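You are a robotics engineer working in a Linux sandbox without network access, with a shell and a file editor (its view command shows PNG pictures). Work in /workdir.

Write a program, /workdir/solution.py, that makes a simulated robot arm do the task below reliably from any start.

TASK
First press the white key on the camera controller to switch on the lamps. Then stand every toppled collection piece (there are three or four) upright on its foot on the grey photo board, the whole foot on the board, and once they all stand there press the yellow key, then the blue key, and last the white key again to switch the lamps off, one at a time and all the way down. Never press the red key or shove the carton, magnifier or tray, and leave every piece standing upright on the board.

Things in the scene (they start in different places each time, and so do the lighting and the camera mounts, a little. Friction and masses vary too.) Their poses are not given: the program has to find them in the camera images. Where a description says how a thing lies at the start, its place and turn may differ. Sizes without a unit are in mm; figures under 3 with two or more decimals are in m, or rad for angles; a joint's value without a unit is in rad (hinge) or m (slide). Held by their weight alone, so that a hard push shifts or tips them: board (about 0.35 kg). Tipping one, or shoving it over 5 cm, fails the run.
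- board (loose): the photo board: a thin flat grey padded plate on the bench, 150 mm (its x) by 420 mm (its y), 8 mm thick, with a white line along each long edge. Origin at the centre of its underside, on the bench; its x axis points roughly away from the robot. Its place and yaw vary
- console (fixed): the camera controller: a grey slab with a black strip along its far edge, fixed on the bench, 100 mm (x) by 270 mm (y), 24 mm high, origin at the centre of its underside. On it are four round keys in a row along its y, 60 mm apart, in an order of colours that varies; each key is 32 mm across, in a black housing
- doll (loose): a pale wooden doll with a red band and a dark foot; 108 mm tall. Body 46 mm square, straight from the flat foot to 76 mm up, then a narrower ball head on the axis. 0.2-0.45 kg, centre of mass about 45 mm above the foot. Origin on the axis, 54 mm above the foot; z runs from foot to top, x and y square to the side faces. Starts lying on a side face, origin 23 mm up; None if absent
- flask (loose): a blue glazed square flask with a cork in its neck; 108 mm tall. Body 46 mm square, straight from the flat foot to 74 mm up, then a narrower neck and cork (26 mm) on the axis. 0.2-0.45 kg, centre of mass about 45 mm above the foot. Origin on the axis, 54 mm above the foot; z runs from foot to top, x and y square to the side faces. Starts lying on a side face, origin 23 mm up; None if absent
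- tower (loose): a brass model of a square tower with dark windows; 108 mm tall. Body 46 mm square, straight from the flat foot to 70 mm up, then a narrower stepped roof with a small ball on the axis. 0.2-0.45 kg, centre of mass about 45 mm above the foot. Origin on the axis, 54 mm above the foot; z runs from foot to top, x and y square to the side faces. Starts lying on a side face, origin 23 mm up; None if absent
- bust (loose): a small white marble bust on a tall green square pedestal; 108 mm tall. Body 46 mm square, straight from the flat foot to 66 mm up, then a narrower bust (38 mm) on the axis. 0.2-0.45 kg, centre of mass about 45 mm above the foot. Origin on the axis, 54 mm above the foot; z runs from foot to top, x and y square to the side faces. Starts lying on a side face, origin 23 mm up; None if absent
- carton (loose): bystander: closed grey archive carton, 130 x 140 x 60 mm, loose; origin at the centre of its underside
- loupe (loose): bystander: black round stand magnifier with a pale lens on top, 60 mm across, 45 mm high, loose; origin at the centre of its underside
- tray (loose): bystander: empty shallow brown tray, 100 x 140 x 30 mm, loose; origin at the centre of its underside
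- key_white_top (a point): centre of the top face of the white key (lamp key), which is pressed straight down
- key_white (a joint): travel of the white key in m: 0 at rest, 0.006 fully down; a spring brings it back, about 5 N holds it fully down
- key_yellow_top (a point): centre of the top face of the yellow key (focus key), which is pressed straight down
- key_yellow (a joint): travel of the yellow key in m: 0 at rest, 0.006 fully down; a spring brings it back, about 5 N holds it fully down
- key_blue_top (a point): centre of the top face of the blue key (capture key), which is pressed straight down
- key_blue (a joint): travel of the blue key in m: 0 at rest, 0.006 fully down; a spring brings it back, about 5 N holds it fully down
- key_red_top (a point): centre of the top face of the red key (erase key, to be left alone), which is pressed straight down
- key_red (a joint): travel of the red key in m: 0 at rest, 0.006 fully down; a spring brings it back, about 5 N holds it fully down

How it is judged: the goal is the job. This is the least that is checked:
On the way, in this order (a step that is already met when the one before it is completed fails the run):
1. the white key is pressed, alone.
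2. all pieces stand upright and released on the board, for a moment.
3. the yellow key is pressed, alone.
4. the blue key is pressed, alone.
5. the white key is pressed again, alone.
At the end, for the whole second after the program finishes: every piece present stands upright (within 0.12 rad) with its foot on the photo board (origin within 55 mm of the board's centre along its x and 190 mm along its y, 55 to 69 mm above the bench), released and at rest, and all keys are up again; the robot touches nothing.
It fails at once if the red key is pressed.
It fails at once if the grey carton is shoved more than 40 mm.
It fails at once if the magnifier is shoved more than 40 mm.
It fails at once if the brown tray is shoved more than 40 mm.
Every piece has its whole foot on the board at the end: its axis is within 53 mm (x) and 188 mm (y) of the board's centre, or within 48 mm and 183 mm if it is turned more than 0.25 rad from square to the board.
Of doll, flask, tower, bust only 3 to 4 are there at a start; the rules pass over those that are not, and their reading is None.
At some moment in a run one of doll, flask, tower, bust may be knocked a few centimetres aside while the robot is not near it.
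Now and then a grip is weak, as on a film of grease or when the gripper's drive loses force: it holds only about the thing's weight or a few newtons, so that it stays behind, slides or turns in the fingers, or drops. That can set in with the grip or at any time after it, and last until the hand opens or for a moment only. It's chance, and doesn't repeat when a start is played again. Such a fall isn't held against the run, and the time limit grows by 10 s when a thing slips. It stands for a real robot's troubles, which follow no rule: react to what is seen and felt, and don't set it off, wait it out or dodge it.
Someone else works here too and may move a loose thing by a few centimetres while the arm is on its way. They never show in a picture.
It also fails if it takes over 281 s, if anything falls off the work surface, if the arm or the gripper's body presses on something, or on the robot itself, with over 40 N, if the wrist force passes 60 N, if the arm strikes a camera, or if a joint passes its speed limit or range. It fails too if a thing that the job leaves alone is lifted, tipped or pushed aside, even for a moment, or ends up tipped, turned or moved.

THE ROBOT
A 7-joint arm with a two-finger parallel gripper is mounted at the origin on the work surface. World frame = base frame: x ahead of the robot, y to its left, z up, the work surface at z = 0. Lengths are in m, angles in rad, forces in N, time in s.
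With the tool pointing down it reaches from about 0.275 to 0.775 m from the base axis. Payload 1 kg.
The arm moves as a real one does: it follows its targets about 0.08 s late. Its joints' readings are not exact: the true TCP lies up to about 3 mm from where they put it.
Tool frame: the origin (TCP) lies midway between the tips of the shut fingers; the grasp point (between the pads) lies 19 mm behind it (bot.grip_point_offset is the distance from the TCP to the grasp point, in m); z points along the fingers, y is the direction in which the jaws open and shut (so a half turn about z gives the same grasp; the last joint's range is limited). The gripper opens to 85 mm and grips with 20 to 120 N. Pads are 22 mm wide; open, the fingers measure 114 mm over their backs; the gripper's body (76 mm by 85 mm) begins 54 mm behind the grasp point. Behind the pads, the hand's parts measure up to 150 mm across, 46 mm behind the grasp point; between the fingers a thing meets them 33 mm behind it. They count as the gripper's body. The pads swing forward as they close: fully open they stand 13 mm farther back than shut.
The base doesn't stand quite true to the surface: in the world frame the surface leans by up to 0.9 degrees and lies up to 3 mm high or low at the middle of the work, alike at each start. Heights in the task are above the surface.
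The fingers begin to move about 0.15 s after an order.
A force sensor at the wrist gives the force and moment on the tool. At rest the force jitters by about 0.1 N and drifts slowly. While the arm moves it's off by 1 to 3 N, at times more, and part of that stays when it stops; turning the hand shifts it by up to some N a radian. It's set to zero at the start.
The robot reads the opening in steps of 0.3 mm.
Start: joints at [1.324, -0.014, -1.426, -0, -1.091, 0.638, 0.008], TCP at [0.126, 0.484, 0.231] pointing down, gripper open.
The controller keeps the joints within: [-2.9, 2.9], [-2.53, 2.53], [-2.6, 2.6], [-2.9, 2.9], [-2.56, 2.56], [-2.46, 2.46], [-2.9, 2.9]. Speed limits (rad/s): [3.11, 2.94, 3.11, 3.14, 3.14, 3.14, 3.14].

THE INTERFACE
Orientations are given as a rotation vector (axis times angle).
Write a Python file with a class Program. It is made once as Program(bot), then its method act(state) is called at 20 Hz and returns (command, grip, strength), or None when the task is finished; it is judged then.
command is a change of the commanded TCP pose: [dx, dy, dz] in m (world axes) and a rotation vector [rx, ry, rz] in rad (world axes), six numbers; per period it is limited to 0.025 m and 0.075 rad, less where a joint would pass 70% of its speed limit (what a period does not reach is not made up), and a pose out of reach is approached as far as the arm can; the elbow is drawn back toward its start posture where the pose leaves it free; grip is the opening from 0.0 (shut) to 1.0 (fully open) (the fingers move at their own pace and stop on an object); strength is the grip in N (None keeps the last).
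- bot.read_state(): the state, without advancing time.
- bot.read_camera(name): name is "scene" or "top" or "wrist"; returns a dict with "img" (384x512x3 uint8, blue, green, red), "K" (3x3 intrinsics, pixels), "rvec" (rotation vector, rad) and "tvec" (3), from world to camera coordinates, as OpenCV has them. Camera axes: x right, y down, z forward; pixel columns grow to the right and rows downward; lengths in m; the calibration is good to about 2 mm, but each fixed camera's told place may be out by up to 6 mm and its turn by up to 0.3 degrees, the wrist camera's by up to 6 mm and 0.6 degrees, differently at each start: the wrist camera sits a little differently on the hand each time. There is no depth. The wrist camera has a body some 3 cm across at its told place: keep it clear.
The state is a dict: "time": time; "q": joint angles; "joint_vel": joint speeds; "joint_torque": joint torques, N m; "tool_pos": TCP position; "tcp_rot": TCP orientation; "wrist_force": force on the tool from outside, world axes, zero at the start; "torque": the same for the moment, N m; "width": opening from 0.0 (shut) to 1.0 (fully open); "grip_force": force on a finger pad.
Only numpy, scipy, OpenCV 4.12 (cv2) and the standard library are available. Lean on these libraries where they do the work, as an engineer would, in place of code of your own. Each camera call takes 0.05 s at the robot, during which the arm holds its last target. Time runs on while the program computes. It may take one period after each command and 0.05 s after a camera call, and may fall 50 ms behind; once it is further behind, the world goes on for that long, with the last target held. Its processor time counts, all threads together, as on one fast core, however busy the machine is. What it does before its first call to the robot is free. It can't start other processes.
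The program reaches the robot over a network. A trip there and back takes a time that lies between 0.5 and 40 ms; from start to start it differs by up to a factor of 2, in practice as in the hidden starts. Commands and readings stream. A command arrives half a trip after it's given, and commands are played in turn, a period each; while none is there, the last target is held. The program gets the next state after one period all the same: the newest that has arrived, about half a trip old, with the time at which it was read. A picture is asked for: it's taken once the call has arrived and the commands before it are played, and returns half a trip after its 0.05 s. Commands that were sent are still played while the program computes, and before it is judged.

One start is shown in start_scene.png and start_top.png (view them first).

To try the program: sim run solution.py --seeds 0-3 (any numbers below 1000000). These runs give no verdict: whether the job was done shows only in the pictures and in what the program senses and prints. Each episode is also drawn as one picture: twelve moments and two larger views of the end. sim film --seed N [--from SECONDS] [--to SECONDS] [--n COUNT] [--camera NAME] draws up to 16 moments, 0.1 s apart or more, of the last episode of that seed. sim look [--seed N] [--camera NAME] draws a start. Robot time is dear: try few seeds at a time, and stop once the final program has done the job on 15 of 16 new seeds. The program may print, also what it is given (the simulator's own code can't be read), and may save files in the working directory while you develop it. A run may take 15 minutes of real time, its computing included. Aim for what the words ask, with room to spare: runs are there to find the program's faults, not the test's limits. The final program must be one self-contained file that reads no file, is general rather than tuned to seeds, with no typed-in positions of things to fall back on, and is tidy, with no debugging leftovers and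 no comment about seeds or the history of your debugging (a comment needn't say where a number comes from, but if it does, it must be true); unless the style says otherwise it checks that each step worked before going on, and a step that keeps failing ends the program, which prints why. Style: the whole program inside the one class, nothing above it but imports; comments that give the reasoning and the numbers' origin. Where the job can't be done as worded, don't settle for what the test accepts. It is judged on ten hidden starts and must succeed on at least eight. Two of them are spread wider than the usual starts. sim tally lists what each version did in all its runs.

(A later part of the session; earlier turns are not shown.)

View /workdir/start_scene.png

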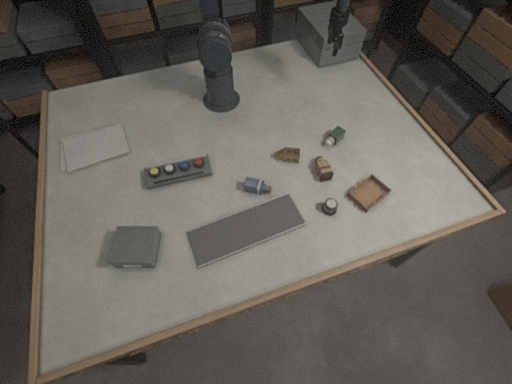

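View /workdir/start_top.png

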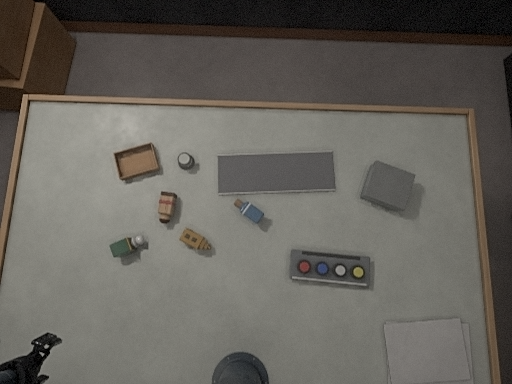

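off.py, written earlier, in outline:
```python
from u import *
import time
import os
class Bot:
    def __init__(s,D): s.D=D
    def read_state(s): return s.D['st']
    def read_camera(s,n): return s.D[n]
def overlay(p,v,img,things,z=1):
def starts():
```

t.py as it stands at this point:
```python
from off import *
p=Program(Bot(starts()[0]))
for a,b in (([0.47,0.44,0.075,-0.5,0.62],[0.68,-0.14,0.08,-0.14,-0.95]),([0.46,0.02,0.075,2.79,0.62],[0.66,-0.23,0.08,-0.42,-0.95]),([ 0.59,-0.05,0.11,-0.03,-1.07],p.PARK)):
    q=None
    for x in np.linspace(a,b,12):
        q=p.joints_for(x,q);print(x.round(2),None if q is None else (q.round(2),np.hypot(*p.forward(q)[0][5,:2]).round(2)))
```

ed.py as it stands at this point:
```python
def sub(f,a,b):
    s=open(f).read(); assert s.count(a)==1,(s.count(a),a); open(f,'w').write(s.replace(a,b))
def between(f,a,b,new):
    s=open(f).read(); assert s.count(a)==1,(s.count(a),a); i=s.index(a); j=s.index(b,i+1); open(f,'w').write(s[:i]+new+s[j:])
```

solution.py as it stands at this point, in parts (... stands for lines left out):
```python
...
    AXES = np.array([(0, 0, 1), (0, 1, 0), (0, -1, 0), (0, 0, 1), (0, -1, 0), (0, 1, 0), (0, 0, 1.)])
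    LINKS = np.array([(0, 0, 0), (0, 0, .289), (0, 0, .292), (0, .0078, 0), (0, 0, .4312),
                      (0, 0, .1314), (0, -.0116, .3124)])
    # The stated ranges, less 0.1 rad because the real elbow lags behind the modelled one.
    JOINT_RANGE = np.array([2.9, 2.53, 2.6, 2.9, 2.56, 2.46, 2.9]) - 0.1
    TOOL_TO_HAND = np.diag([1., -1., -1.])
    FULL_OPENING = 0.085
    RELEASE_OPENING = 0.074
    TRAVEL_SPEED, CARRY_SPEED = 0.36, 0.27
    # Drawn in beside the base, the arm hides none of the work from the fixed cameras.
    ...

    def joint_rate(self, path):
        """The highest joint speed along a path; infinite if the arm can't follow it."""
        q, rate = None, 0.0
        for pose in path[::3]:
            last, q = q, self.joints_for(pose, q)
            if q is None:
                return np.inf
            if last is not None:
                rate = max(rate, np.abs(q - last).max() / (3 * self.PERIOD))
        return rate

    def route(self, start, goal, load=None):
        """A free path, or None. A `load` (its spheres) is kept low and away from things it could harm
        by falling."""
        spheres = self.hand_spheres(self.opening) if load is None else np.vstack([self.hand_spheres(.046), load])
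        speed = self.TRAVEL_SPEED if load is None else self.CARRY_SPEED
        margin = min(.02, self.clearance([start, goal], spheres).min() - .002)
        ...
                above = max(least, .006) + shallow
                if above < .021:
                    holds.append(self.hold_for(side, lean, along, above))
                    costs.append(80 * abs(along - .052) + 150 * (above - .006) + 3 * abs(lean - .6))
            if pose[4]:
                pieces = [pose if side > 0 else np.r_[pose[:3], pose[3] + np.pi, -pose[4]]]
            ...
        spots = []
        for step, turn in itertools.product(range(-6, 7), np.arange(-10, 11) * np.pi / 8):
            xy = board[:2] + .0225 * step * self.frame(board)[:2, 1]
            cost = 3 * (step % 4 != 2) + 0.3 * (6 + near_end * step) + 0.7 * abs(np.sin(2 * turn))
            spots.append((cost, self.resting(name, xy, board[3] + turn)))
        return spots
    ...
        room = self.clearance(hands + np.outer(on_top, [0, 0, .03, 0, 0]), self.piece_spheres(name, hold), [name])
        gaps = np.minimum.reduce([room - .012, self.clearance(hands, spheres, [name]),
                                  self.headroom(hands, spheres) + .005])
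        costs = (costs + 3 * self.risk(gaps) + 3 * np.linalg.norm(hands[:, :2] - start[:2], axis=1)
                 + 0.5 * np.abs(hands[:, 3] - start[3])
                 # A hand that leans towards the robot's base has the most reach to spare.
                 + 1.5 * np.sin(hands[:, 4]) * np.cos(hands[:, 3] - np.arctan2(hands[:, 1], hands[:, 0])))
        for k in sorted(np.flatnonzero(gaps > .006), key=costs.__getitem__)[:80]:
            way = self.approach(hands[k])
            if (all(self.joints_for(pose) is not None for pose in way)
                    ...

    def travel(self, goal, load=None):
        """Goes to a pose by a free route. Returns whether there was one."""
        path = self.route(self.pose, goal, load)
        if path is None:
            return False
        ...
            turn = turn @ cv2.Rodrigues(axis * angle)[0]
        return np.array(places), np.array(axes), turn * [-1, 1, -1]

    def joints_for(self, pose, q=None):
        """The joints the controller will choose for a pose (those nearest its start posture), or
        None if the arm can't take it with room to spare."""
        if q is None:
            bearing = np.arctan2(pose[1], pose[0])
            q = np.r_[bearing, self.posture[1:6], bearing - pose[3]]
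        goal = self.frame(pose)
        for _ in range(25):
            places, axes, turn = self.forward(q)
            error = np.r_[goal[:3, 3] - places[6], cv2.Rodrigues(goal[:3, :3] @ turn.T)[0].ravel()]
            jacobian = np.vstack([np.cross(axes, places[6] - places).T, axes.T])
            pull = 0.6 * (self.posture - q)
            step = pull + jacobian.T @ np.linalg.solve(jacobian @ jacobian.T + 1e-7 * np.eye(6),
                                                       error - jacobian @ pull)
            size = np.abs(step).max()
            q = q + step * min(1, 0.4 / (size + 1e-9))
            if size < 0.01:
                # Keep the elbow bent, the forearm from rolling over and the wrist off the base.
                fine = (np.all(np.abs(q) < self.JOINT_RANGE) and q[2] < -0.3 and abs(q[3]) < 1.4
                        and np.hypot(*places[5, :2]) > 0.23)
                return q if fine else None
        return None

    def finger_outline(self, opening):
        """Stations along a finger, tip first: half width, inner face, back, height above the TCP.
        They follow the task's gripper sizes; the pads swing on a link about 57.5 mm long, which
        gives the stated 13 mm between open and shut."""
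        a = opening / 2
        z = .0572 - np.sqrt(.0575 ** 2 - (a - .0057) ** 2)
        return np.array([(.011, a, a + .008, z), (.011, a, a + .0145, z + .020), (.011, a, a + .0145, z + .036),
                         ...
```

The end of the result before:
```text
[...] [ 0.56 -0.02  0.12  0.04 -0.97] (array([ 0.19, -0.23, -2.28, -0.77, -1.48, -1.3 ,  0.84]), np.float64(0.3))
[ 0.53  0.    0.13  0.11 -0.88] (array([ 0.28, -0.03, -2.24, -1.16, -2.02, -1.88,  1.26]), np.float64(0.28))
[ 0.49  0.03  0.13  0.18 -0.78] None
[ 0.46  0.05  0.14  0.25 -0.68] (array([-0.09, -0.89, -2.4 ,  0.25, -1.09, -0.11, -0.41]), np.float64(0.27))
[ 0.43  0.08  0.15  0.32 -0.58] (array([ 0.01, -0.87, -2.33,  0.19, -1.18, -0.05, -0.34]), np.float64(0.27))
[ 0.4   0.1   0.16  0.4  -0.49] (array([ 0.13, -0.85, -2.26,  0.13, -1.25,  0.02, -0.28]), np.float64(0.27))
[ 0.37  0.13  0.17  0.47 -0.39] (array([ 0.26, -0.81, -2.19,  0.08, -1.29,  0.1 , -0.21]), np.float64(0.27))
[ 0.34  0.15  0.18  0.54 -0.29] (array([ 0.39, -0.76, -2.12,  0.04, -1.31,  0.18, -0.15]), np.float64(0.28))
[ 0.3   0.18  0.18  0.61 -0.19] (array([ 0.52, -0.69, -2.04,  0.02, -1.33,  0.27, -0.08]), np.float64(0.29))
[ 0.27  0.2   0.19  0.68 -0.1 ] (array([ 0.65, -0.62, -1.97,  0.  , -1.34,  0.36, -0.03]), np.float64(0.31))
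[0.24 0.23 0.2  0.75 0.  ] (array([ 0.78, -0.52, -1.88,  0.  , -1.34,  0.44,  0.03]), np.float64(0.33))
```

```bash
cd /workdir; cat > t.py <<'E'
from off import *
p=Program(Bot(starts()[0]))
L,I=pickle.load(open('d/explore.pkl','rb'))
rest=[i for i in range(9,len(L)-1) if all(not L[j][1].any() for j in range(i-8,i))]
for k in (0,.005,.01,.015,.02,.03,.05,.1):
  for always in (1,0):
    q=p.posture.copy();E=[]
    for i,(st,c) in enumerate(L[:-1]):
        if i in rest:E.append(np.abs(q-st['q']).max())
        pl,ax,R=p.forward(q);g=pl[6]+c[:3];G=cv2.Rodrigues(c[3:])[0]@R
        if not always and not c.any(): continue
        for it in range(3):
            pl,ax,R=p.forward(q);e=np.r_[g-pl[6],cv2.Rodrigues(G@R.T)[0].ravel()];J=np.vstack([np.cross(ax,pl[6]-pl).T,ax.T])
            u=k*(it==0)*(p.posture-q);q=q+u+np.linalg.pinv(J)@(e-J@u)
    print(k,always,np.array(E)[[0,1,3,5,7,9,-7,-6,-5,-4,-3,-2,-1]].round(3))
print('settled posture at board')
for r in (.6,.7):
 for pitch in (-.67,-.81,-.95,-1.1,-1.3):
  o=[]
  for yaw in (0,.2,.4,.8,1.2,1.6,2.):
    q=p.joints_for(np.array([r,0,.06,yaw,pitch]))
    if q is None:o.append('      -      ');continue
    pl,ax,R=p.forward(q);J=np.vstack([np.cross(ax,pl[6]-pl).T,ax.T]);o.append('%4.1f %4.1f %.2f'%(q[3],q[4],np.linalg.svd(J)[1][-1]))
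  print(r,pitch,' | '.join(o))
E
python3 t.py
```

```text
0 1 [0.001 0.006 0.006 0.006 0.007 0.011 0.017 0.02  0.023 0.042 0.043 0.053 0.037]
0 0 [0.001 0.006 0.006 0.006 0.007 0.011 0.017 0.02  0.023 0.042 0.043 0.053 0.037]
0.005 1 [0.001 0.006 0.006 0.005 0.005 0.006 0.003 0.005 0.013 0.003 0.002 0.006 0.003]
0.005 0 [0.001 0.006 0.006 0.005 0.005 0.007 0.005 0.006 0.014 0.005 0.006 0.009 0.002]
0.01 1 [0.001 0.006 0.006 0.003 0.003 0.003 0.002 0.004 0.015 0.015 0.014 0.006 0.005]
0.01 0 [0.001 0.006 0.005 0.005 0.004 0.004 0.002 0.004 0.015 0.013 0.01  0.005 0.006]
0.015 1 [0.001 0.006 0.006 0.002 0.002 0.001 0.002 0.003 0.015 0.026 0.023 0.008 0.002]
0.015 0 [0.001 0.006 0.005 0.004 0.003 0.002 0.002 0.003 0.016 0.025 0.019 0.011 0.004]
0.02 1 [0.001 0.006 0.006 0.003 0.002 0.001 0.002 0.003 0.015 0.034 0.029 0.007 0.003]
0.02 0 [0.001 0.006 0.005 0.003 0.002 0.001 0.002 0.003 0.017 0.034 0.025 0.012 0.002]
0.03 1 [0.001 0.006 0.006 0.003 0.002 0.002 0.002 0.005 0.014 0.046 0.034 0.002 0.009]
0.03 0 [0.001 0.006 0.005 0.003 0.003 0.002 0.002 0.004 0.017 0.047 0.032 0.009 0.006]
0.05 1 [0.002 0.005 0.006 0.004 0.002 0.002 0.002 0.007 0.014 0.057 0.038 0.01  0.013]
0.05 0 [0.001 0.005 0.005 0.004 0.004 0.002 0.002 0.007 0.018 0.061 0.035 0.003 0.012]
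0.1 1 [0.003 0.005 0.008 0.003 0.006 0.002 0.002 0.01  0.02  0.06  0.041 0.024 0.014]
0.1 0 [0.001 0.005 0.006 0.006 0.004 0.003 0.002 0.011 0.017 0.067 0.034 0.016 0.014]
settled posture at board
0.6 -0.67 -0.0 -0.7 0.10 |  0.4 -0.6 0.12 |  0.6 -0.6 0.16 |  0.7 -0.7 0.20 |  0.7 -0.8 0.20 |  0.6 -0.9 0.18 |  0.5 -0.9 0.16
0.6 -0.81 -0.0 -0.7 0.04 |  0.7 -0.3 0.09 |  0.9 -0.4 0.13 |  0.9 -0.7 0.20 |  0.8 -0.8 0.20 |  0.7 -0.9 0.18 |  0.6 -0.9 0.15
0.6 -0.95  0.1 -0.7 0.02 |       -       |  1.3 -0.3 0.12 |  1.1 -0.7 0.20 |  0.9 -0.8 0.20 |  0.8 -0.9 0.17 |  0.7 -0.8 0.13
0.6 -1.1       -       |       -       |       -       |  1.3 -0.7 0.19 |  1.0 -0.9 0.20 |  0.9 -0.9 0.17 |  0.8 -0.8 0.12
0.6 -1.3       -       |       -       |       -       |       -       |  1.2 -0.9 0.20 |  1.0 -0.9 0.16 |  0.9 -0.7 0.10
0.7 -0.67 -0.0 -0.6 0.12 |  0.4 -0.6 0.14 |  0.6 -0.6 0.18 |  0.7 -0.7 0.20 |  0.7 -0.8 0.18 |  0.6 -0.8 0.14 |  0.5 -0.6 0.10
0.7 -0.81 -0.0 -0.5 0.06 |  0.7 -0.4 0.09 |  0.9 -0.5 0.15 |  0.9 -0.7 0.20 |  0.8 -0.8 0.18 |  0.7 -0.8 0.14 |  0.6 -0.5 0.08
0.7 -0.95  0.2 -0.5 0.01 |       -       |  1.3 -0.4 0.14 |  1.1 -0.7 0.20 |  1.0 -0.8 0.18 |  0.8 -0.8 0.13 |       -      
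0.7 -1.1  0.0 -0.3 0.08 |       -       |       -       |  1.3 -0.7 0.20 |  1.1 -0.8 0.18 |  1.0 -0.7 0.12 |       -      
0.7 -1.3  0.0 -0.2 0.15 |       -       |       -       |       -       |  1.2 -0.8 0.17 |  1.1 -0.7 0.11 |       -
```

```bash
cd /workdir; cat > e.py <<'E'
from ed import *
f='solution.py'
between(f,'    def joints_for','    def finger_outline','''    def joints_for(self, pose, q=None):
        """The joints for a pose, or None if the arm can't take it with room to spare. Coming from `q`
        the controller moves the joints least; its pull towards the start posture takes many seconds,
        so that only decides when no `q` is given."""
        gain = 0.0
        if q is None:
            bearing = np.arctan2(pose[1], pose[0])
            q, gain = np.r_[bearing, self.posture[1:6], bearing - pose[3]], 0.4
        goal = self.frame(pose)
        for _ in range(25):
            places, axes, turn = self.forward(q)
            error = np.r_[goal[:3, 3] - places[6], cv2.Rodrigues(goal[:3, :3] @ turn.T)[0].ravel()]
            jacobian = np.vstack([np.cross(axes, places[6] - places).T, axes.T])
            pull = gain * (self.posture - q)
            step = pull + jacobian.T @ np.linalg.solve(jacobian @ jacobian.T + 1e-7 * np.eye(6),
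                                                       error - jacobian @ pull)
            size = np.abs(step).max()
            q = q + step * min(1, 0.4 / (size + 1e-9))
            if size < 0.01:
                # Stay off joint limits, singularities and the base; goals get more room than paths.
                spare, least = (0.2, 0.09) if gain else (0.05, 0.055)
                fine = (np.all(np.abs(q) < self.JOINT_RANGE - spare) and abs(q[3]) < 1.6 - spare
                        and np.linalg.svd(jacobian, compute_uv=False)[-1] > least
                        and np.hypot(*places[5, :2]) > 0.22 + spare / 10)
                return q if fine else None
        return None

''')
between(f,'    # The stated ranges','    TOOL_TO','''    JOINT_RANGE = np.array([2.9, 2.53, 2.6, 2.9, 2.56, 2.46, 2.9])
    # By this model the arm is singular over the board if the hand leans this far straight at the base.
    SINGULAR_LEAN = 0.93
''')
sub(f,'''        q, rate = None, 0.0
        for pose in path[::3]:''','''        q, rate = np.array(self.state["q"]), 0.0
        for pose in path[::3]:''')
sub(f,'''            if last is not None:
                rate = max''','''            rate = max''')
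sub(f,'def route(self, start, goal, load=None):','def route(self, goal, load=None):')
sub(f,'''        spheres = self.hand_spheres(self.opening) if load''','''        start = self.pose
        spheres = self.hand_spheres(self.opening) if load''')
sub(f,'self.route(self.pose, goal, load)','self.route(goal, load)')
between(f,'        costs = (costs + 3 * self.risk','        for k in sorted','''        # Leaning towards the base spares reach, but keep some 0.6 rad off the singular lean.
        inward = -np.sin(hands[:, 4]) * np.cos(hands[:, 3] - np.arctan2(hands[:, 1], hands[:, 0]))
        off = np.arccos(np.minimum(1, inward * np.sin(self.SINGULAR_LEAN)
                                   + np.cos(hands[:, 4]) * np.cos(self.SINGULAR_LEAN)))
        costs = (costs + 3 * self.risk(gaps) + 3 * np.linalg.norm(hands[:, :2] - start[:2], axis=1)
                 + 0.5 * np.abs(hands[:, 3] - start[3]) - 1.5 * inward + 8 * np.maximum(0, .6 - off))
''')
sub(f,'3 * abs(lean - .6)','3 * abs(lean - .7)')
sub(f,'3 * (step % 4 != 2) + 0.3 *','3 * (step % 4 != 2) + 0.5 *')
s=open('pl.py').read().replace('p.route(','route(').replace('for D in','''def route(a,b,l=None):
    p.pose=a;p.state=dict(p.state,q=p.joints_for(a) if p.joints_for(a) is not None else p.posture);return p.route(b,l)
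for D in''');open('pl.py','w').write(s)
E
python3 e.py; python3 pl.py
cat > dbg_tail.py <<'E'

import pickle, time, os
np.set_printoptions(suppress=True,precision=4,linewidth=170)
Base=Program
class Program(Base):
    def __init__(s,bot):
        s.log=[];s.shots=[];s.txt=[];s.ev=[]
        class B:
            grip_point_offset=bot.grip_point_offset
            def read_state(b): return bot.read_state()
            def read_camera(b,n):
                c=bot.read_camera(n); s.shots.append((n,c,s.state)); return c
        super().__init__(B())
    def say(s,*a): s.txt.append('%6.1f '%s.state['time']+' '.join(str(x) for x in a))
    def mark(s,kind,n,extra=None): s.ev.append((kind,s.state['time'],list(range(len(s.shots)-n,len(s.shots))),dict(s.things),s.mount,dict(s.camera_shift),s.plane,extra))
    def act(s,st):
        try: r=super().act(st)
        except Exception:
            import traceback; print(traceback.format_exc()); r=None
        s.log.append((st,s.pose,s.opening,s.lag()))
        if r is None or len(s.log)%200==0:
            f='d/r%d'%s.shots[0][1]['img'].sum()
            if len(s.log)<=200: print(f)
            n=getattr(s,'ns',(0,0))
            with open(f+'.pkl','ab' if n[0] else 'wb') as o: pickle.dump((s.log[n[0]:],s.shots[n[1]:],s.ev,s.txt),o)
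            s.ns=(len(s.log),len(s.shots))
        return r
    def survey(s):
        super().survey(); s.mark('survey',2); s.say('survey',{n:(s.on_board(p).round(3).tolist() if not p[4] else p[[0,1,3]].round(3).tolist()) for n,p in s.things.items() if n in s.PIECES})
    def solve_mount(s,v):
        r=super().solve_mount(v); s.say('mount',r,[len(s.key_pixels(x)) for x in v],s.mount[:3,3]-s.told_mount[:3,3],s.things['console']); s.mark('cal',3); return r
    def note_bench(s,xy,h,e):
        super().note_bench(xy,h,e); s.say('bench',xy[:2],round(h,4),s.plane)
    def check_moved(s):
        o=dict(s.things); r=super().check_moved()
        if r: s.mark('moved',2); s.say('MOVED',{n:s.things[n]-o[n] for n in o if o[n] is not s.things[n]})
        return r
    def look_closely(s,n):
        o=s.things[n]; r=super().look_closely(n); s.mark('close',1,n); s.say('close',n,r,s.things[n]-o); return r
    def look_at_load(s,n,h):
        r=super().look_at_load(n,h); s.mark('load',1,(n,h,r)); s.say('load',n,'same' if r is h else 'GONE' if r is None else ('SLIP',r-h),'w %.4f F %.0f'%(s.width(),s.state['grip_force'])); return r
    def plan(s,n):
        g=super().plan(n); s.say('plan',n,g and (round(float(g.cost),1),round(float(g.gap),4),g.opening,g.hand,getattr(g,'to_board',0),g.pull)); return g
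    def travel(s,g,l=None):
        t=s.state['time']; r=yield from super().travel(g,l); s.say('travel',r,g.round(2),'%.1fs'%(s.state['time']-t),'lag',s.lag()); return r
    def feel_down(s,*a):
        r=yield from super().feel_down(*a); s.say('feel',r[0],len(r[1]),r[1][-1,0].round(4),(r[1][-20::2,1]-r[1][0,1]).round(1)); return r
E
cat > go.sh <<'E'
cat solution.py dbg_tail.py > dbg.py; sim run dbg.py --seeds $1 | tee last.txt | grep -v drawn
python3 - <<'P'
import re,os
for s,f in re.findall(r'seed (\d+): (?:(?!seed \d+:).)*?(d/r\d+)',open('last.txt').read(),re.S): os.replace(f+'.pkl',f'd/run{s}.pkl')
P
E
cat > rv.py <<'E'
from off import *
import sys
def load(seed):
    L,S=[],[]
    with open(f'd/run{seed}.pkl','rb') as f:
        while True:
            try: l,s,E,T=pickle.load(f)
            except EOFError: break
            L+=l;S+=s
    b=Bot({'st':S[0][2],'wrist':S[0][1]});p=Program(b)
    def view(e,i):
        p.things,p.mount,p.camera_shift,p.plane=dict(e[3]),*e[4:7];n,c,p.state=S[i];b.D[n]=c;return p.look(n)
    return L,S,E,T,p,view
if __name__=='__main__':
    L,S,E,T,p,view=load(sys.argv[1]);t0,t1=map(float,sys.argv[2:4]) if len(sys.argv)>2 else (0,999)
    print('\n'.join(t for t in T if t0<=float(t[:6])<=t1));O=[]
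    for e in E:
        if not t0<=e[1]<=t1: continue
        for i in e[2][:1]:
            v=view(e,i);th=p.things
            if e[0]=='load': th={} if e[7][2] is None else {e[7][0]:v.hand@p.frame(e[7][2])}
            im=overlay(p,v,S[i][1]['img'],th) if v.camera=='wrist' else overlay(p,v,S[i][1]['img'],th,1.5)[110:494,110:622].copy()
            cv2.putText(im,'%s %.1f'%e[:2],(5,22),0,.8,(255,255,255),2);O.append(cv2.resize(im,(384,288),interpolation=cv2.INTER_AREA))
    mont(O[:35],5)
E
bash go.sh 1; python3 rv.py 1
```

View /workdir/m.png

```text
--- ['doll', 'flask', 'tower', 'bust']
3.0 2.1 2.1 
doll True cost 3.3 gap 0.0150 op 0.076 [0.51 0.46 0.01 1.97 0.62] [ 0.65 -0.3   0.05  0.53 -0.95] -0.135 [1.85, 3.95, 2.75] t 0.11 0.26 0.08
tower True cost 4.2 gap 0.0150 op 0.076 [ 0.62  0.15  0.02 -0.66 -0.76] [ 0.63 -0.22  0.05  1.71  0.81] -0.045 [2.45, 5.3, 2.25] t 0.08 0.40 0.07
flask True cost 7.6 gap 0.0106 op 0.068 [ 0.42  0.12  0.02 -0.46  0.38] [ 0.62 -0.13  0.05 -1.04 -1.19] 0.045 [1.7, 2.6, 3.25] t 0.06 0.44 0.07
bust True cost 4.4 gap 0.0150 op 0.076 [ 0.41  0.03  0.01 -0.04  0.62] [ 0.61 -0.05  0.05 -1.04 -0.95] 0.135 [1.6, 2.8, 2.7] t 0.01 0.24 0.08
--- ['flask', 'tower', 'bust']
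3.8 2.1 2.1 
tower True cost 1.7 gap 0.0150 op 0.076 [0.52 0.   0.01 1.12 0.62] [ 0.66 -0.28  0.05  0.67 -0.95] -0.135 [1.75, 2.35, 2.75] t 0.07 0.34 0.07
bust True cost 4.1 gap 0.0150 op 0.076 [ 0.53  0.33  0.02 -2.21  0.76] [ 0.66 -0.2   0.05 -1.69 -0.81] -0.045 [3.0, 3.0, 2.65] t 0.05 0.34 0.07
flask True cost 4.3 gap 0.0150 op 0.076 [ 0.62  0.24  0.02 -1.65  0.76] [ 0.68 -0.02  0.05 -1.69 -0.81] 0.135 [2.6, 2.3, 2.8] t 0.02 0.38 0.07
--- ['doll', 'tower', 'bust']
3.9 2.15 2.1 
doll True cost 1.9 gap 0.0150 op 0.076 [ 0.48  0.07  0.01 -1.39 -0.62] [ 0.69 -0.25  0.05 -2.67  0.95] -0.135 [2.4, 2.75, 3.4] t 0.07 0.37 0.07
bust True cost 4.4 gap 0.0150 op 0.076 [ 0.48  0.28  0.02 -0.08 -0.76] [ 0.68 -0.17  0.05  1.65  0.81] -0.045 [2.45, 5.8, 2.3] t 0.05 0.55 0.06
tower True cost 4.0 gap 0.0150 op 0.076 [ 0.61  0.19  0.01 -0.71  0.62] [ 0.67  0.01  0.05 -0.71 -0.95] 0.135 [1.9, 2.3, 2.9] t 0.02 0.31 0.07
--- ['doll', 'flask', 'bust']
3.05 2.0 2.0 
flask True cost 1.8 gap 0.0150 op 0.076 [0.5  0.3  0.01 0.87 0.62] [ 0.71 -0.1   0.05  0.72 -0.95] -0.135 [2.0, 2.7, 2.3] t 0.05 0.13 0.07
doll True cost 4.1 gap 0.0150 op 0.076 [ 0.57  0.12  0.02 -0.68 -0.76] [ 0.71 -0.02  0.05  1.5   0.81] -0.045 [2.45, 4.65, 2.2] t 0.03 0.42 0.07
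bust True cost 4.6 gap 0.0150 op 0.076 [0.39 0.16 0.02 0.31 0.76] [ 0.73  0.17  0.05  1.11 -0.81] 0.135 [1.7, 2.55, 2.05] t 0.01 0.21 0.07
--- ['doll', 'flask', 'tower', 'bust']
2.95 2.05 2.0 
doll True cost 3.1 gap 0.0150 op 0.076 [ 0.46  0.5   0.02  0.11 -0.76] [ 0.69 -0.22  0.05  1.47  0.81] -0.135 [2.25, 5.05, 2.4] t 0.19 0.42 0.08
flask True cost 3.5 gap 0.0150 op 0.076 [ 0.54  0.11  0.02  0.86 -0.76] [ 0.7  -0.13  0.05  1.47  0.81] -0.045 [2.15, 2.4, 2.3] t 0.17 0.61 0.07
tower True cost 11.1 gap 0.0072 op 0.062 [ 0.54  0.28  0.02 -0.41  0.5 ] [ 0.71 -0.03  0.03 -0.89 -1.07] 0.045 [1.7, 2.35, 3.25] t 0.14 0.58 0.07
bust True cost 6.8 gap 0.0080 op 0.062 [ 0.61  0.33  0.01 -0.65  0.5 ] [ 0.72  0.05  0.05 -1.28 -1.07] 0.135 [1.9, 2.4, 2.9] t 0.03 0.28 0.08
--- ['doll', 'flask', 'tower', 'bust']
3.55 1.95 1.95 
flask True cost 2.5 gap 0.0150 op 0.076 [ 0.47  0.44  0.01  2.64 -0.62] [ 0.68 -0.15  0.05  2.22  0.95] -0.135 [2.55, 3.35, 2.2] t 0.09 0.34 0.08
bust True cost 4.6 gap 0.0150 op 0.076 [ 0.43  0.05  0.02 -1.29 -0.76] [ 0.68 -0.06  0.05  1.43  0.81] -0.045 [2.6, 4.65, 2.15] t 0.07 0.54 0.07
tower True cost 5.6 gap 0.0150 op 0.076 [ 0.47  0.25  0.02  1.47 -0.76] [0.69 0.03 0.05 1.43 0.81] 0.045 [2.75, 2.45, 2.1] t 0.04 0.46 0.07
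doll True cost 5.7 gap 0.0150 op 0.076 [0.59 0.26 0.01 0.91 0.38] [ 0.71  0.12  0.05 -0.93 -1.19] 0.135 [1.8, 4.0, 3.15] t 0.01 0.10 0.08
--- ['doll', 'flask', 'tower', 'bust']
3.45 2.05 2.05 
flask True cost 2.7 gap 0.0150 op 0.076 [ 0.51  0.26  0.02 -0.76 -0.76] [ 0.66 -0.21  0.05  1.65  0.81] -0.135 [2.5, 5.05, 2.3] t 0.09 0.34 0.07
doll True cost 2.9 gap 0.0150 op 0.076 [ 0.45 -0.04  0.01  1.44 -0.62] [ 0.66 -0.12  0.05  1.65  0.95] -0.045 [2.95, 2.3, 2.15] t 0.07 0.36 0.07
tower True cost 6.6 gap 0.0128 op 0.076 [ 0.64  0.29  0.02 -0.76 -0.76] [ 0.65 -0.03  0.05  1.65  0.81] 0.045 [2.35, 4.2, 2.0] t 0.04 0.43 0.07
bust True cost 5.8 gap 0.0150 op 0.076 [0.41 0.43 0.01 0.97 0.5 ] [ 0.65  0.06  0.05 -0.71 -1.07] 0.135 [1.8, 3.55, 3.05] t 0.01 0.13 0.08
--- ['doll', 'flask', 'tower', 'bust']
3.35 2.05 2.05 
flask True cost 2.6 gap 0.0150 op 0.076 [ 0.44  0.46  0.02 -2.04  0.76] [ 0.65 -0.32  0.05 -1.6  -0.81] -0.135 [2.9, 4.05, 2.6] t 0.07 0.26 0.08
tower True cost 4.8 gap 0.0150 op 0.076 [ 0.45  0.02  0.01 -0.35 -0.5 ] [ 0.66 -0.24  0.05  1.54  1.07] -0.045 [1.65, 3.9, 2.35] t 0.06 0.24 0.07
doll True cost 6.9 gap 0.0130 op 0.076 [ 0.6   0.32  0.02 -0.75 -0.76] [ 0.66 -0.14  0.05  1.54  0.81] 0.045 [2.4, 4.4, 2.2] t 0.04 0.40 0.07
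bust True cost 5.4 gap 0.0150 op 0.076 [ 0.43  0.22  0.01  0.3  -0.5 ] [ 0.66 -0.06  0.05  1.54  1.07] 0.135 [1.25, 2.7, 2.1] t 0.01 0.12 0.07
--- ['doll', 'flask', 'tower', 'bust']
3.4 2.1 2.1 
doll True cost 1.6 gap 0.0150 op 0.076 [ 0.55  0.17  0.01  1.41 -0.62] [ 0.65 -0.33  0.05  1.44  0.95] -0.135 [2.3, 2.85, 2.55] t 0.09 0.33 0.07
flask True cost 3.9 gap 0.0150 op 0.076 [0.49 0.04 0.01 0.05 0.62] [ 0.66 -0.24  0.05 -1.31 -0.95] -0.045 [1.75, 2.9, 2.85] t 0.07 0.19 0.07
bust True cost 7.4 gap 0.0150 op 0.076 [ 0.51  0.39  0.02 -1.4  -0.76] [ 0.67 -0.15  0.05  1.44  0.81] 0.045 [3.0, 4.3, 2.25] t 0.05 0.37 0.08
tower True cost 5.9 gap 0.0150 op 0.076 [0.48 0.29 0.01 1.89 0.62] [ 0.69 -0.06  0.05 -0.91 -0.95] 0.135 [1.7, 5.35, 2.8] t 0.02 0.44 0.08
--- ['doll', 'flask', 'tower', 'bust']
3.25 2.15 2.15 
flask True cost 1.8 gap 0.0150 op 0.076 [ 0.54  0.04  0.01 -1.37  0.38] [ 0.65 -0.19  0.05 -1.32 -1.19] -0.135 [2.35, 2.35, 3.3] t 0.21 0.39 0.07
doll True cost 6.8 gap 0.0075 op 0.062 [ 0.6   0.31  0.01 -1.83  0.38] [ 0.66 -0.1   0.05 -1.32 -1.19] -0.045 [2.7, 2.4, 3.2] t 0.19 0.66 0.08
tower True cost 6.4 gap 0.0150 op 0.076 [0.52 0.25 0.01 1.35 0.62] [ 0.68 -0.01  0.05 -0.93 -0.95] 0.045 [1.65, 4.1, 2.75] t 0.10 0.46 0.08
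bust True cost 4.4 gap 0.0150 op 0.076 [ 0.46  0.18  0.01 -0.53  0.62] [ 0.69  0.09  0.05 -0.53 -0.95] 0.135 [1.8, 2.3, 2.95] t 0.02 0.40 0.08
--- ['doll', 'flask', 'bust']
3.4 2.1 2.05 
flask True cost 1.5 gap 0.0150 op 0.076 [0.45 0.14 0.01 0.23 0.62] [ 0.63 -0.12  0.05  0.63 -0.95] -0.135 [1.55, 3.05, 2.35] t 0.05 0.18 0.07
bust True cost 5.7 gap 0.0132 op 0.076 [0.46 0.41 0.01 0.97 0.5 ] [ 0.64 -0.05  0.05 -1.33 -1.07] -0.045 [1.9, 3.5, 2.9] t 0.04 0.31 0.07
doll True cost 3.9 gap 0.0150 op 0.076 [0.52 0.33 0.01 1.19 0.62] [ 0.67  0.15  0.05  1.03 -0.95] 0.135 [1.9, 2.3, 2.25] t 0.02 0.29 0.07
seed 1: ran (139.65 s, 13.62 s of it while the program computed)
  peaks (forces smoothed over 0.04 s; joint_speed as a share of its limit): {'wrist_N': 29.45, 'joint_speed': 0.56}; upsets: ['tower knocked at 41.4 s']
  printed:
    /workdir/dbg.py:852: RuntimeWarning: invalid value encountered in divide
      gain["window"] = 3.5 * np.clip((1 - light / around) / .25, 0, 1) - 1.5
    d/r60517767
    109 s, flask: no safe grip seen
    116 s, flask: no safe grip seen
    122 s, flask: no safe grip seen
    128 s, flask: no safe grip seen
    135 s, flask: no safe grip seen
    Stopped at 138 s: six tries did not stand up the flask
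1 run
   0.1 survey {'tower': [0.613, 0.15, 8.763], 'doll': [0.512, 0.463, 8.266], 'bust': [0.418, 0.031, 6.252], 'flask': [0.419, 0.118, 5.824]}
   4.3 travel True [ 0.38 -0.28  0.16  0.67 -0.45] 4.3s lag [ 0.0002 -0.0007 -0.0013  0.0013  0.0016 -0.0002]
   6.6 travel True [ 0.42 -0.25  0.18 -0.53  0.  ] 2.3s lag [ 0.0002 -0.0006 -0.0006  0.      0.0017  0.0004]
   9.0 travel True [ 0.43 -0.19  0.16 -1.73 -0.45] 2.3s lag [-0.0004 -0.0004 -0.0009  0.0012  0.0018 -0.0005]
   9.0 mount True [3, 4, 4] [ 0.0017 -0.0046 -0.0017] [ 0.4257 -0.2608  0.0014  0.2657  0.    ]
  11.9 travel True [ 0.42 -0.23  0.09  0.27  0.  ] 3.0s lag [ 0.0002 -0.0003 -0.0008 -0.0004  0.0015  0.0006]
  15.4 feel True 44 0.0415 [ 0.2 -0.2  1.5  1.8  2.2  3.   3.6  3.9  4.3  4.4]
  16.7 bench [ 0.4178 -0.2318] 0.0005 [ 0.0002 -0.0004 -0.0007]
  16.7 survey {'tower': [0.618, 0.138, 2.489], 'doll': [0.515, 0.453, 8.271], 'bust': [0.421, 0.02, 6.248], 'flask': [0.421, 0.107, 5.832]}
  19.6 travel True [0.24 0.23 0.2  0.75 0.  ] 3.0s lag [ 0.0008  0.0001 -0.0005 -0.0007  0.0008 -0.0013]
  19.6 survey {'tower': [0.618, 0.138, 2.475], 'doll': [0.516, 0.453, 8.299], 'bust': [0.421, 0.021, 6.245], 'flask': [0.422, 0.106, 5.817]}
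  19.6 plan doll (3.3, 0.015, 0.076, array([0.5172, 0.4494, 0.0137, 2.0162, 0.62  ]), True, None)
  22.7 travel True [0.5  0.49 0.1  2.02 0.62] 3.1s lag [-0.0008  0.0001  0.0007 -0.0007 -0.0012  0.0017]
  22.7 close doll True [ 0.0048 -0.0026 -0.     -0.0351  0.    ]
  22.7 plan doll (3.3, 0.015, 0.076, array([0.5219, 0.4468, 0.0137, 1.9811, 0.62  ]), True, None)
  27.9 load doll same w 0.0452 F 72
  32.2 travel True [ 0.65 -0.31  0.08  0.53 -0.95] 4.4s lag [-0.0003  0.0004 -0.0012  0.0018  0.0017  0.0005]
  32.2 load doll same w 0.0452 F 72
  35.4 feel True 37 0.047 [-0.1  0.3  0.6 -0.1 -0.1  0.1  0.2  0.3  0.3  3.9]
  35.4 load doll ('SLIP', array([ 0.0032,  0.    ,  0.0066,  0.    , -0.0227])) w 0.0452 F 72
  40.5 travel True [0.24 0.23 0.2  0.75 0.  ] 2.9s lag [ 0.0003  0.0008 -0.0005 -0.0008  0.0014  0.0009]
  40.5 survey {'tower': [0.618, 0.138, 8.772], 'bust': [0.422, 0.02, 6.248], 'flask': [0.421, 0.106, 5.831], 'doll': [-0.008, -0.138]}
  40.5 plan tower (4.2, 0.015, 0.076, array([ 0.6224,  0.1344,  0.0155, -0.6529, -0.76  ]), True, None)
  44.4 travel True [ 0.58  0.17  0.09 -0.65 -0.76] 3.9s lag [-0.0006 -0.0006 -0.0011 -0.0016  0.0023 -0.0003]
  44.4 MOVED {'tower': array([-0.0411,  0.0579, -0.    , -6.2741,  0.    ])}
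  44.4 close tower True [ 0.0083  0.0017 -0.     -0.0735  0.    ]
  44.4 plan tower (4.4, 0.015, 0.076, array([ 0.5893,  0.1936,  0.0155, -0.7174, -0.76  ]), True, None)
  46.4 travel True [ 0.55  0.23  0.09 -0.72 -0.76] 2.0s lag [ 0.     -0.0012 -0.0006  0.002   0.0012 -0.0015]
  46.4 MOVED {'tray': array([-0.0108, -0.0097, -0.0001, -0.0223,  0.    ]), 'loupe': array([-0.0086, -0.0012,  0.    ,  0.0151,  0.    ]), 'bust': array([-0.0086, -0.0013, -0.    ,  0.0531,  0.    ]), 'flask': array([-0.0085, -0.0014, -0.    ,  0.0003,  0.    ])}
  46.4 close tower True [ 0.001  -0.0006  0.      6.2806  0.    ]
  46.4 plan tower (4.4, 0.015, 0.076, array([ 0.5904,  0.193 ,  0.0155, -0.72  , -0.76  ]), True, None)
  51.8 load tower same w 0.0452 F 74
  57.3 travel True [ 0.63 -0.24  0.08  1.71  0.81] 5.5s lag [-0.0009 -0.0007 -0.0009 -0.0023  0.001  -0.0011]
  57.3 load tower same w 0.0452 F 74
  57.3 MOVED {'doll': array([-0.0099, -0.0015,  0.    , -0.0255,  0.    ])}
  58.6 travel True [ 0.63 -0.24  0.08  1.71  0.81] 1.3s lag [ 0.0003 -0.0002 -0.001  -0.0012  0.0001 -0.0001]
  58.6 load tower same w 0.0452 F 74
  61.3 feel True 25 0.0493 [ 0.1  0.3 -0.1 -0.2  0.1  0.4  0.3  0.   0.3  4.2]
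  61.3 load tower same w 0.0452 F 75
  61.3 bench [ 0.628  -0.2279] 0.0022 [ 0.0004  0.0015 -0.0016]
  66.1 travel True [0.24 0.23 0.2  0.75 0.  ] 2.8s lag [ 0.0007 -0.0007 -0.0011 -0.0019 -0.     -0.0007]
  66.1 survey {'bust': [0.42, 0.02, 6.25], 'flask': [0.421, 0.106, 5.836], 'tower': [-0.003, -0.044], 'doll': [-0.008, -0.137]}
  66.1 plan flask (7.7, 0.0098, 0.068, array([ 0.4212,  0.1063,  0.0177, -0.447 ,  0.38  ]), True, None)
  69.1 travel True [ 0.45  0.09  0.11 -0.45  0.38] 3.0s lag [ 0.0006  0.0002  0.0008  0.0014 -0.0017  0.0006]
  69.1 close flask True [-0.0006  0.0017 -0.      0.0343  0.    ]
  69.1 plan flask (7.9, 0.0092, 0.076, array([ 0.4152,  0.1104,  0.011 , -0.4127,  0.26  ]), True, None)
  74.5 load flask same w 0.0449 F 72
  78.0 travel True [ 0.62 -0.15  0.08 -1.43 -1.31] 3.5s lag [-0.0004 -0.      0.0004  0.     -0.0002  0.0005]
  78.0 load flask same w 0.0449 F 72
  80.9 feel True 28 0.0487 [ 0.1 -0.3  0.  -0.2 -0.1 -0.1 -0.3 -0.3 -0.2  4.5]
  80.9 load flask same w 0.0449 F 73
  80.9 bench [ 0.6148 -0.1389] 0.0015 [ 0.0006  0.0021 -0.0015]
  86.7 travel True [0.24 0.23 0.2  0.75 0.  ] 3.5s lag [-0.0005 -0.0003 -0.0007 -0.0003  0.0006  0.0011]
  86.7 survey {'bust': [0.421, 0.021, 6.305], 'flask': [0.277, 0.32, 2.574], 'tower': [-0.004, -0.043], 'doll': [-0.008, -0.137]}
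  86.7 plan bust (5.4, 0.015, 0.076, array([0.4167, 0.0207, 0.0141, 0.0216, 0.62  ]), True, None)
  89.2 travel True [0.46 0.02 0.1  0.02 0.62] 2.6s lag [ 0.0004 -0.0004 -0.     -0.0005 -0.0003 -0.0005]
  89.2 close bust True [-0.0009  0.0015 -0.      0.0319  0.    ]
  89.2 plan bust (5.5, 0.015, 0.076, array([0.4158, 0.0221, 0.0141, 0.0535, 0.62  ]), True, None)
  94.1 load bust same w 0.0449 F 73
  97.5 travel True [ 0.62 -0.15  0.08 -1.04 -0.95] 3.4s lag [ 0.0003  0.0002 -0.0014 -0.0009  0.0023  0.0015]
  97.5 load bust same w 0.0449 F 73
 100.6 feel True 32 0.0494 [ 0.1 -0.5  0.1 -0.2 -0.2 -0.1 -0.1 -0.1 -0.1  2.9]
 100.6 load bust same w 0.0449 F 73
 100.6 bench [ 0.6158 -0.1388] 0.0003 [ 0.0005  0.0017 -0.0016]
 105.8 travel True [0.24 0.23 0.2  0.75 0.  ] 3.0s lag [-0.0001  0.0002 -0.0005 -0.0009  0.0008  0.0014]
 105.8 survey {'flask': [0.276, 0.319, 2.656], 'doll': [-0.008, -0.138], 'tower': [-0.003, -0.046]}
 105.8 plan flask (5.5, 0.015, 0.076, array([0.2816, 0.3167, 0.015 , 2.6563, 0.76  ]), True, None)
 109.4 travel True [0.24 0.34 0.09 2.66 0.76] 3.6s lag [ 0.0003 -0.0011 -0.0009 -0.0019 -0.0019 -0.0002]
 109.4 close flask False [0. 0. 0. 0. 0.]
 112.2 travel True [0.24 0.23 0.2  0.75 0.  ] 2.8s lag [-0.0007 -0.0001 -0.0012 -0.0017  0.0022  0.0015]
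 112.2 survey {'flask': [0.281, 0.319, 2.627], 'tower': [-0.005, -0.046], 'doll': [-0.009, -0.138]}
 112.2 plan flask (5.5, 0.015, 0.076, array([0.2858, 0.3158, 0.015 , 2.6267, 0.76  ]), True, None)
 115.7 travel True [0.24 0.34 0.09 2.63 0.76] 3.5s lag [ 0.0004  0.0002 -0.0002  0.0008 -0.002   0.0009]
 115.7 close flask False [0. 0. 0. 0. 0.]
 118.6 travel True [0.24 0.23 0.2  0.75 0.  ] 2.9s lag [-0.0006 -0.0002 -0.0013 -0.0021  0.0024  0.0011]
 118.6 survey {'flask': [0.279, 0.321, 2.623], 'doll': [-0.008, -0.137], 'tower': [-0.003, -0.045]}
 118.6 plan flask (5.5, 0.015, 0.076, array([0.2844, 0.3182, 0.015 , 2.6232, 0.76  ]), True, None)
 122.1 travel True [0.24 0.34 0.09 2.62 0.76] 3.5s lag [ 0.0003  0.0003 -0.0001  0.0011 -0.0019  0.0009]
 122.1 close flask False [0. 0. 0. 0. 0.]
 125.0 travel True [0.24 0.23 0.2  0.75 0.  ] 2.9s lag [-0.0006 -0.0002 -0.0013 -0.0022  0.0025  0.0011]
 125.0 survey {'flask': [0.278, 0.32, 2.668], 'doll': [-0.008, -0.137], 'tower': [-0.003, -0.046]}
 125.0 plan flask (5.5, 0.015, 0.076, array([0.2831, 0.3174, 0.015 , 2.6685, 0.76  ]), True, None)
 128.4 travel True [0.24 0.34 0.09 2.67 0.76] 3.5s lag [ 0.0004  0.0003 -0.0001  0.0012 -0.002   0.001 ]
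 128.4 close flask False [0. 0. 0. 0. 0.]
 131.4 travel True [0.24 0.23 0.2  0.75 0.  ] 2.9s lag [-0.0007 -0.0002 -0.0013 -0.0021  0.0024  0.0012]
 131.4 survey {'flask': [0.279, 0.32, 2.611], 'doll': [-0.007, -0.137], 'tower': [-0.004, -0.046]}
 131.4 plan flask (5.5, 0.015, 0.076, array([0.2843, 0.3167, 0.015 , 2.6114, 0.76  ]), True, None)
 134.9 travel True [0.24 0.34 0.09 2.61 0.76] 3.5s lag [ 0.0003  0.0003 -0.      0.0012 -0.0019  0.0008]
 134.9 close flask False [0. 0. 0. 0. 0.]
 137.8 travel True [0.24 0.23 0.2  0.75 0.  ] 2.9s lag [-0.0006 -0.0002 -0.0014 -0.0023  0.0026  0.0011]
 137.8 survey {'flask': [0.279, 0.321, 2.613], 'doll': [-0.009, -0.138], 'tower': [-0.004, -0.046]}
```

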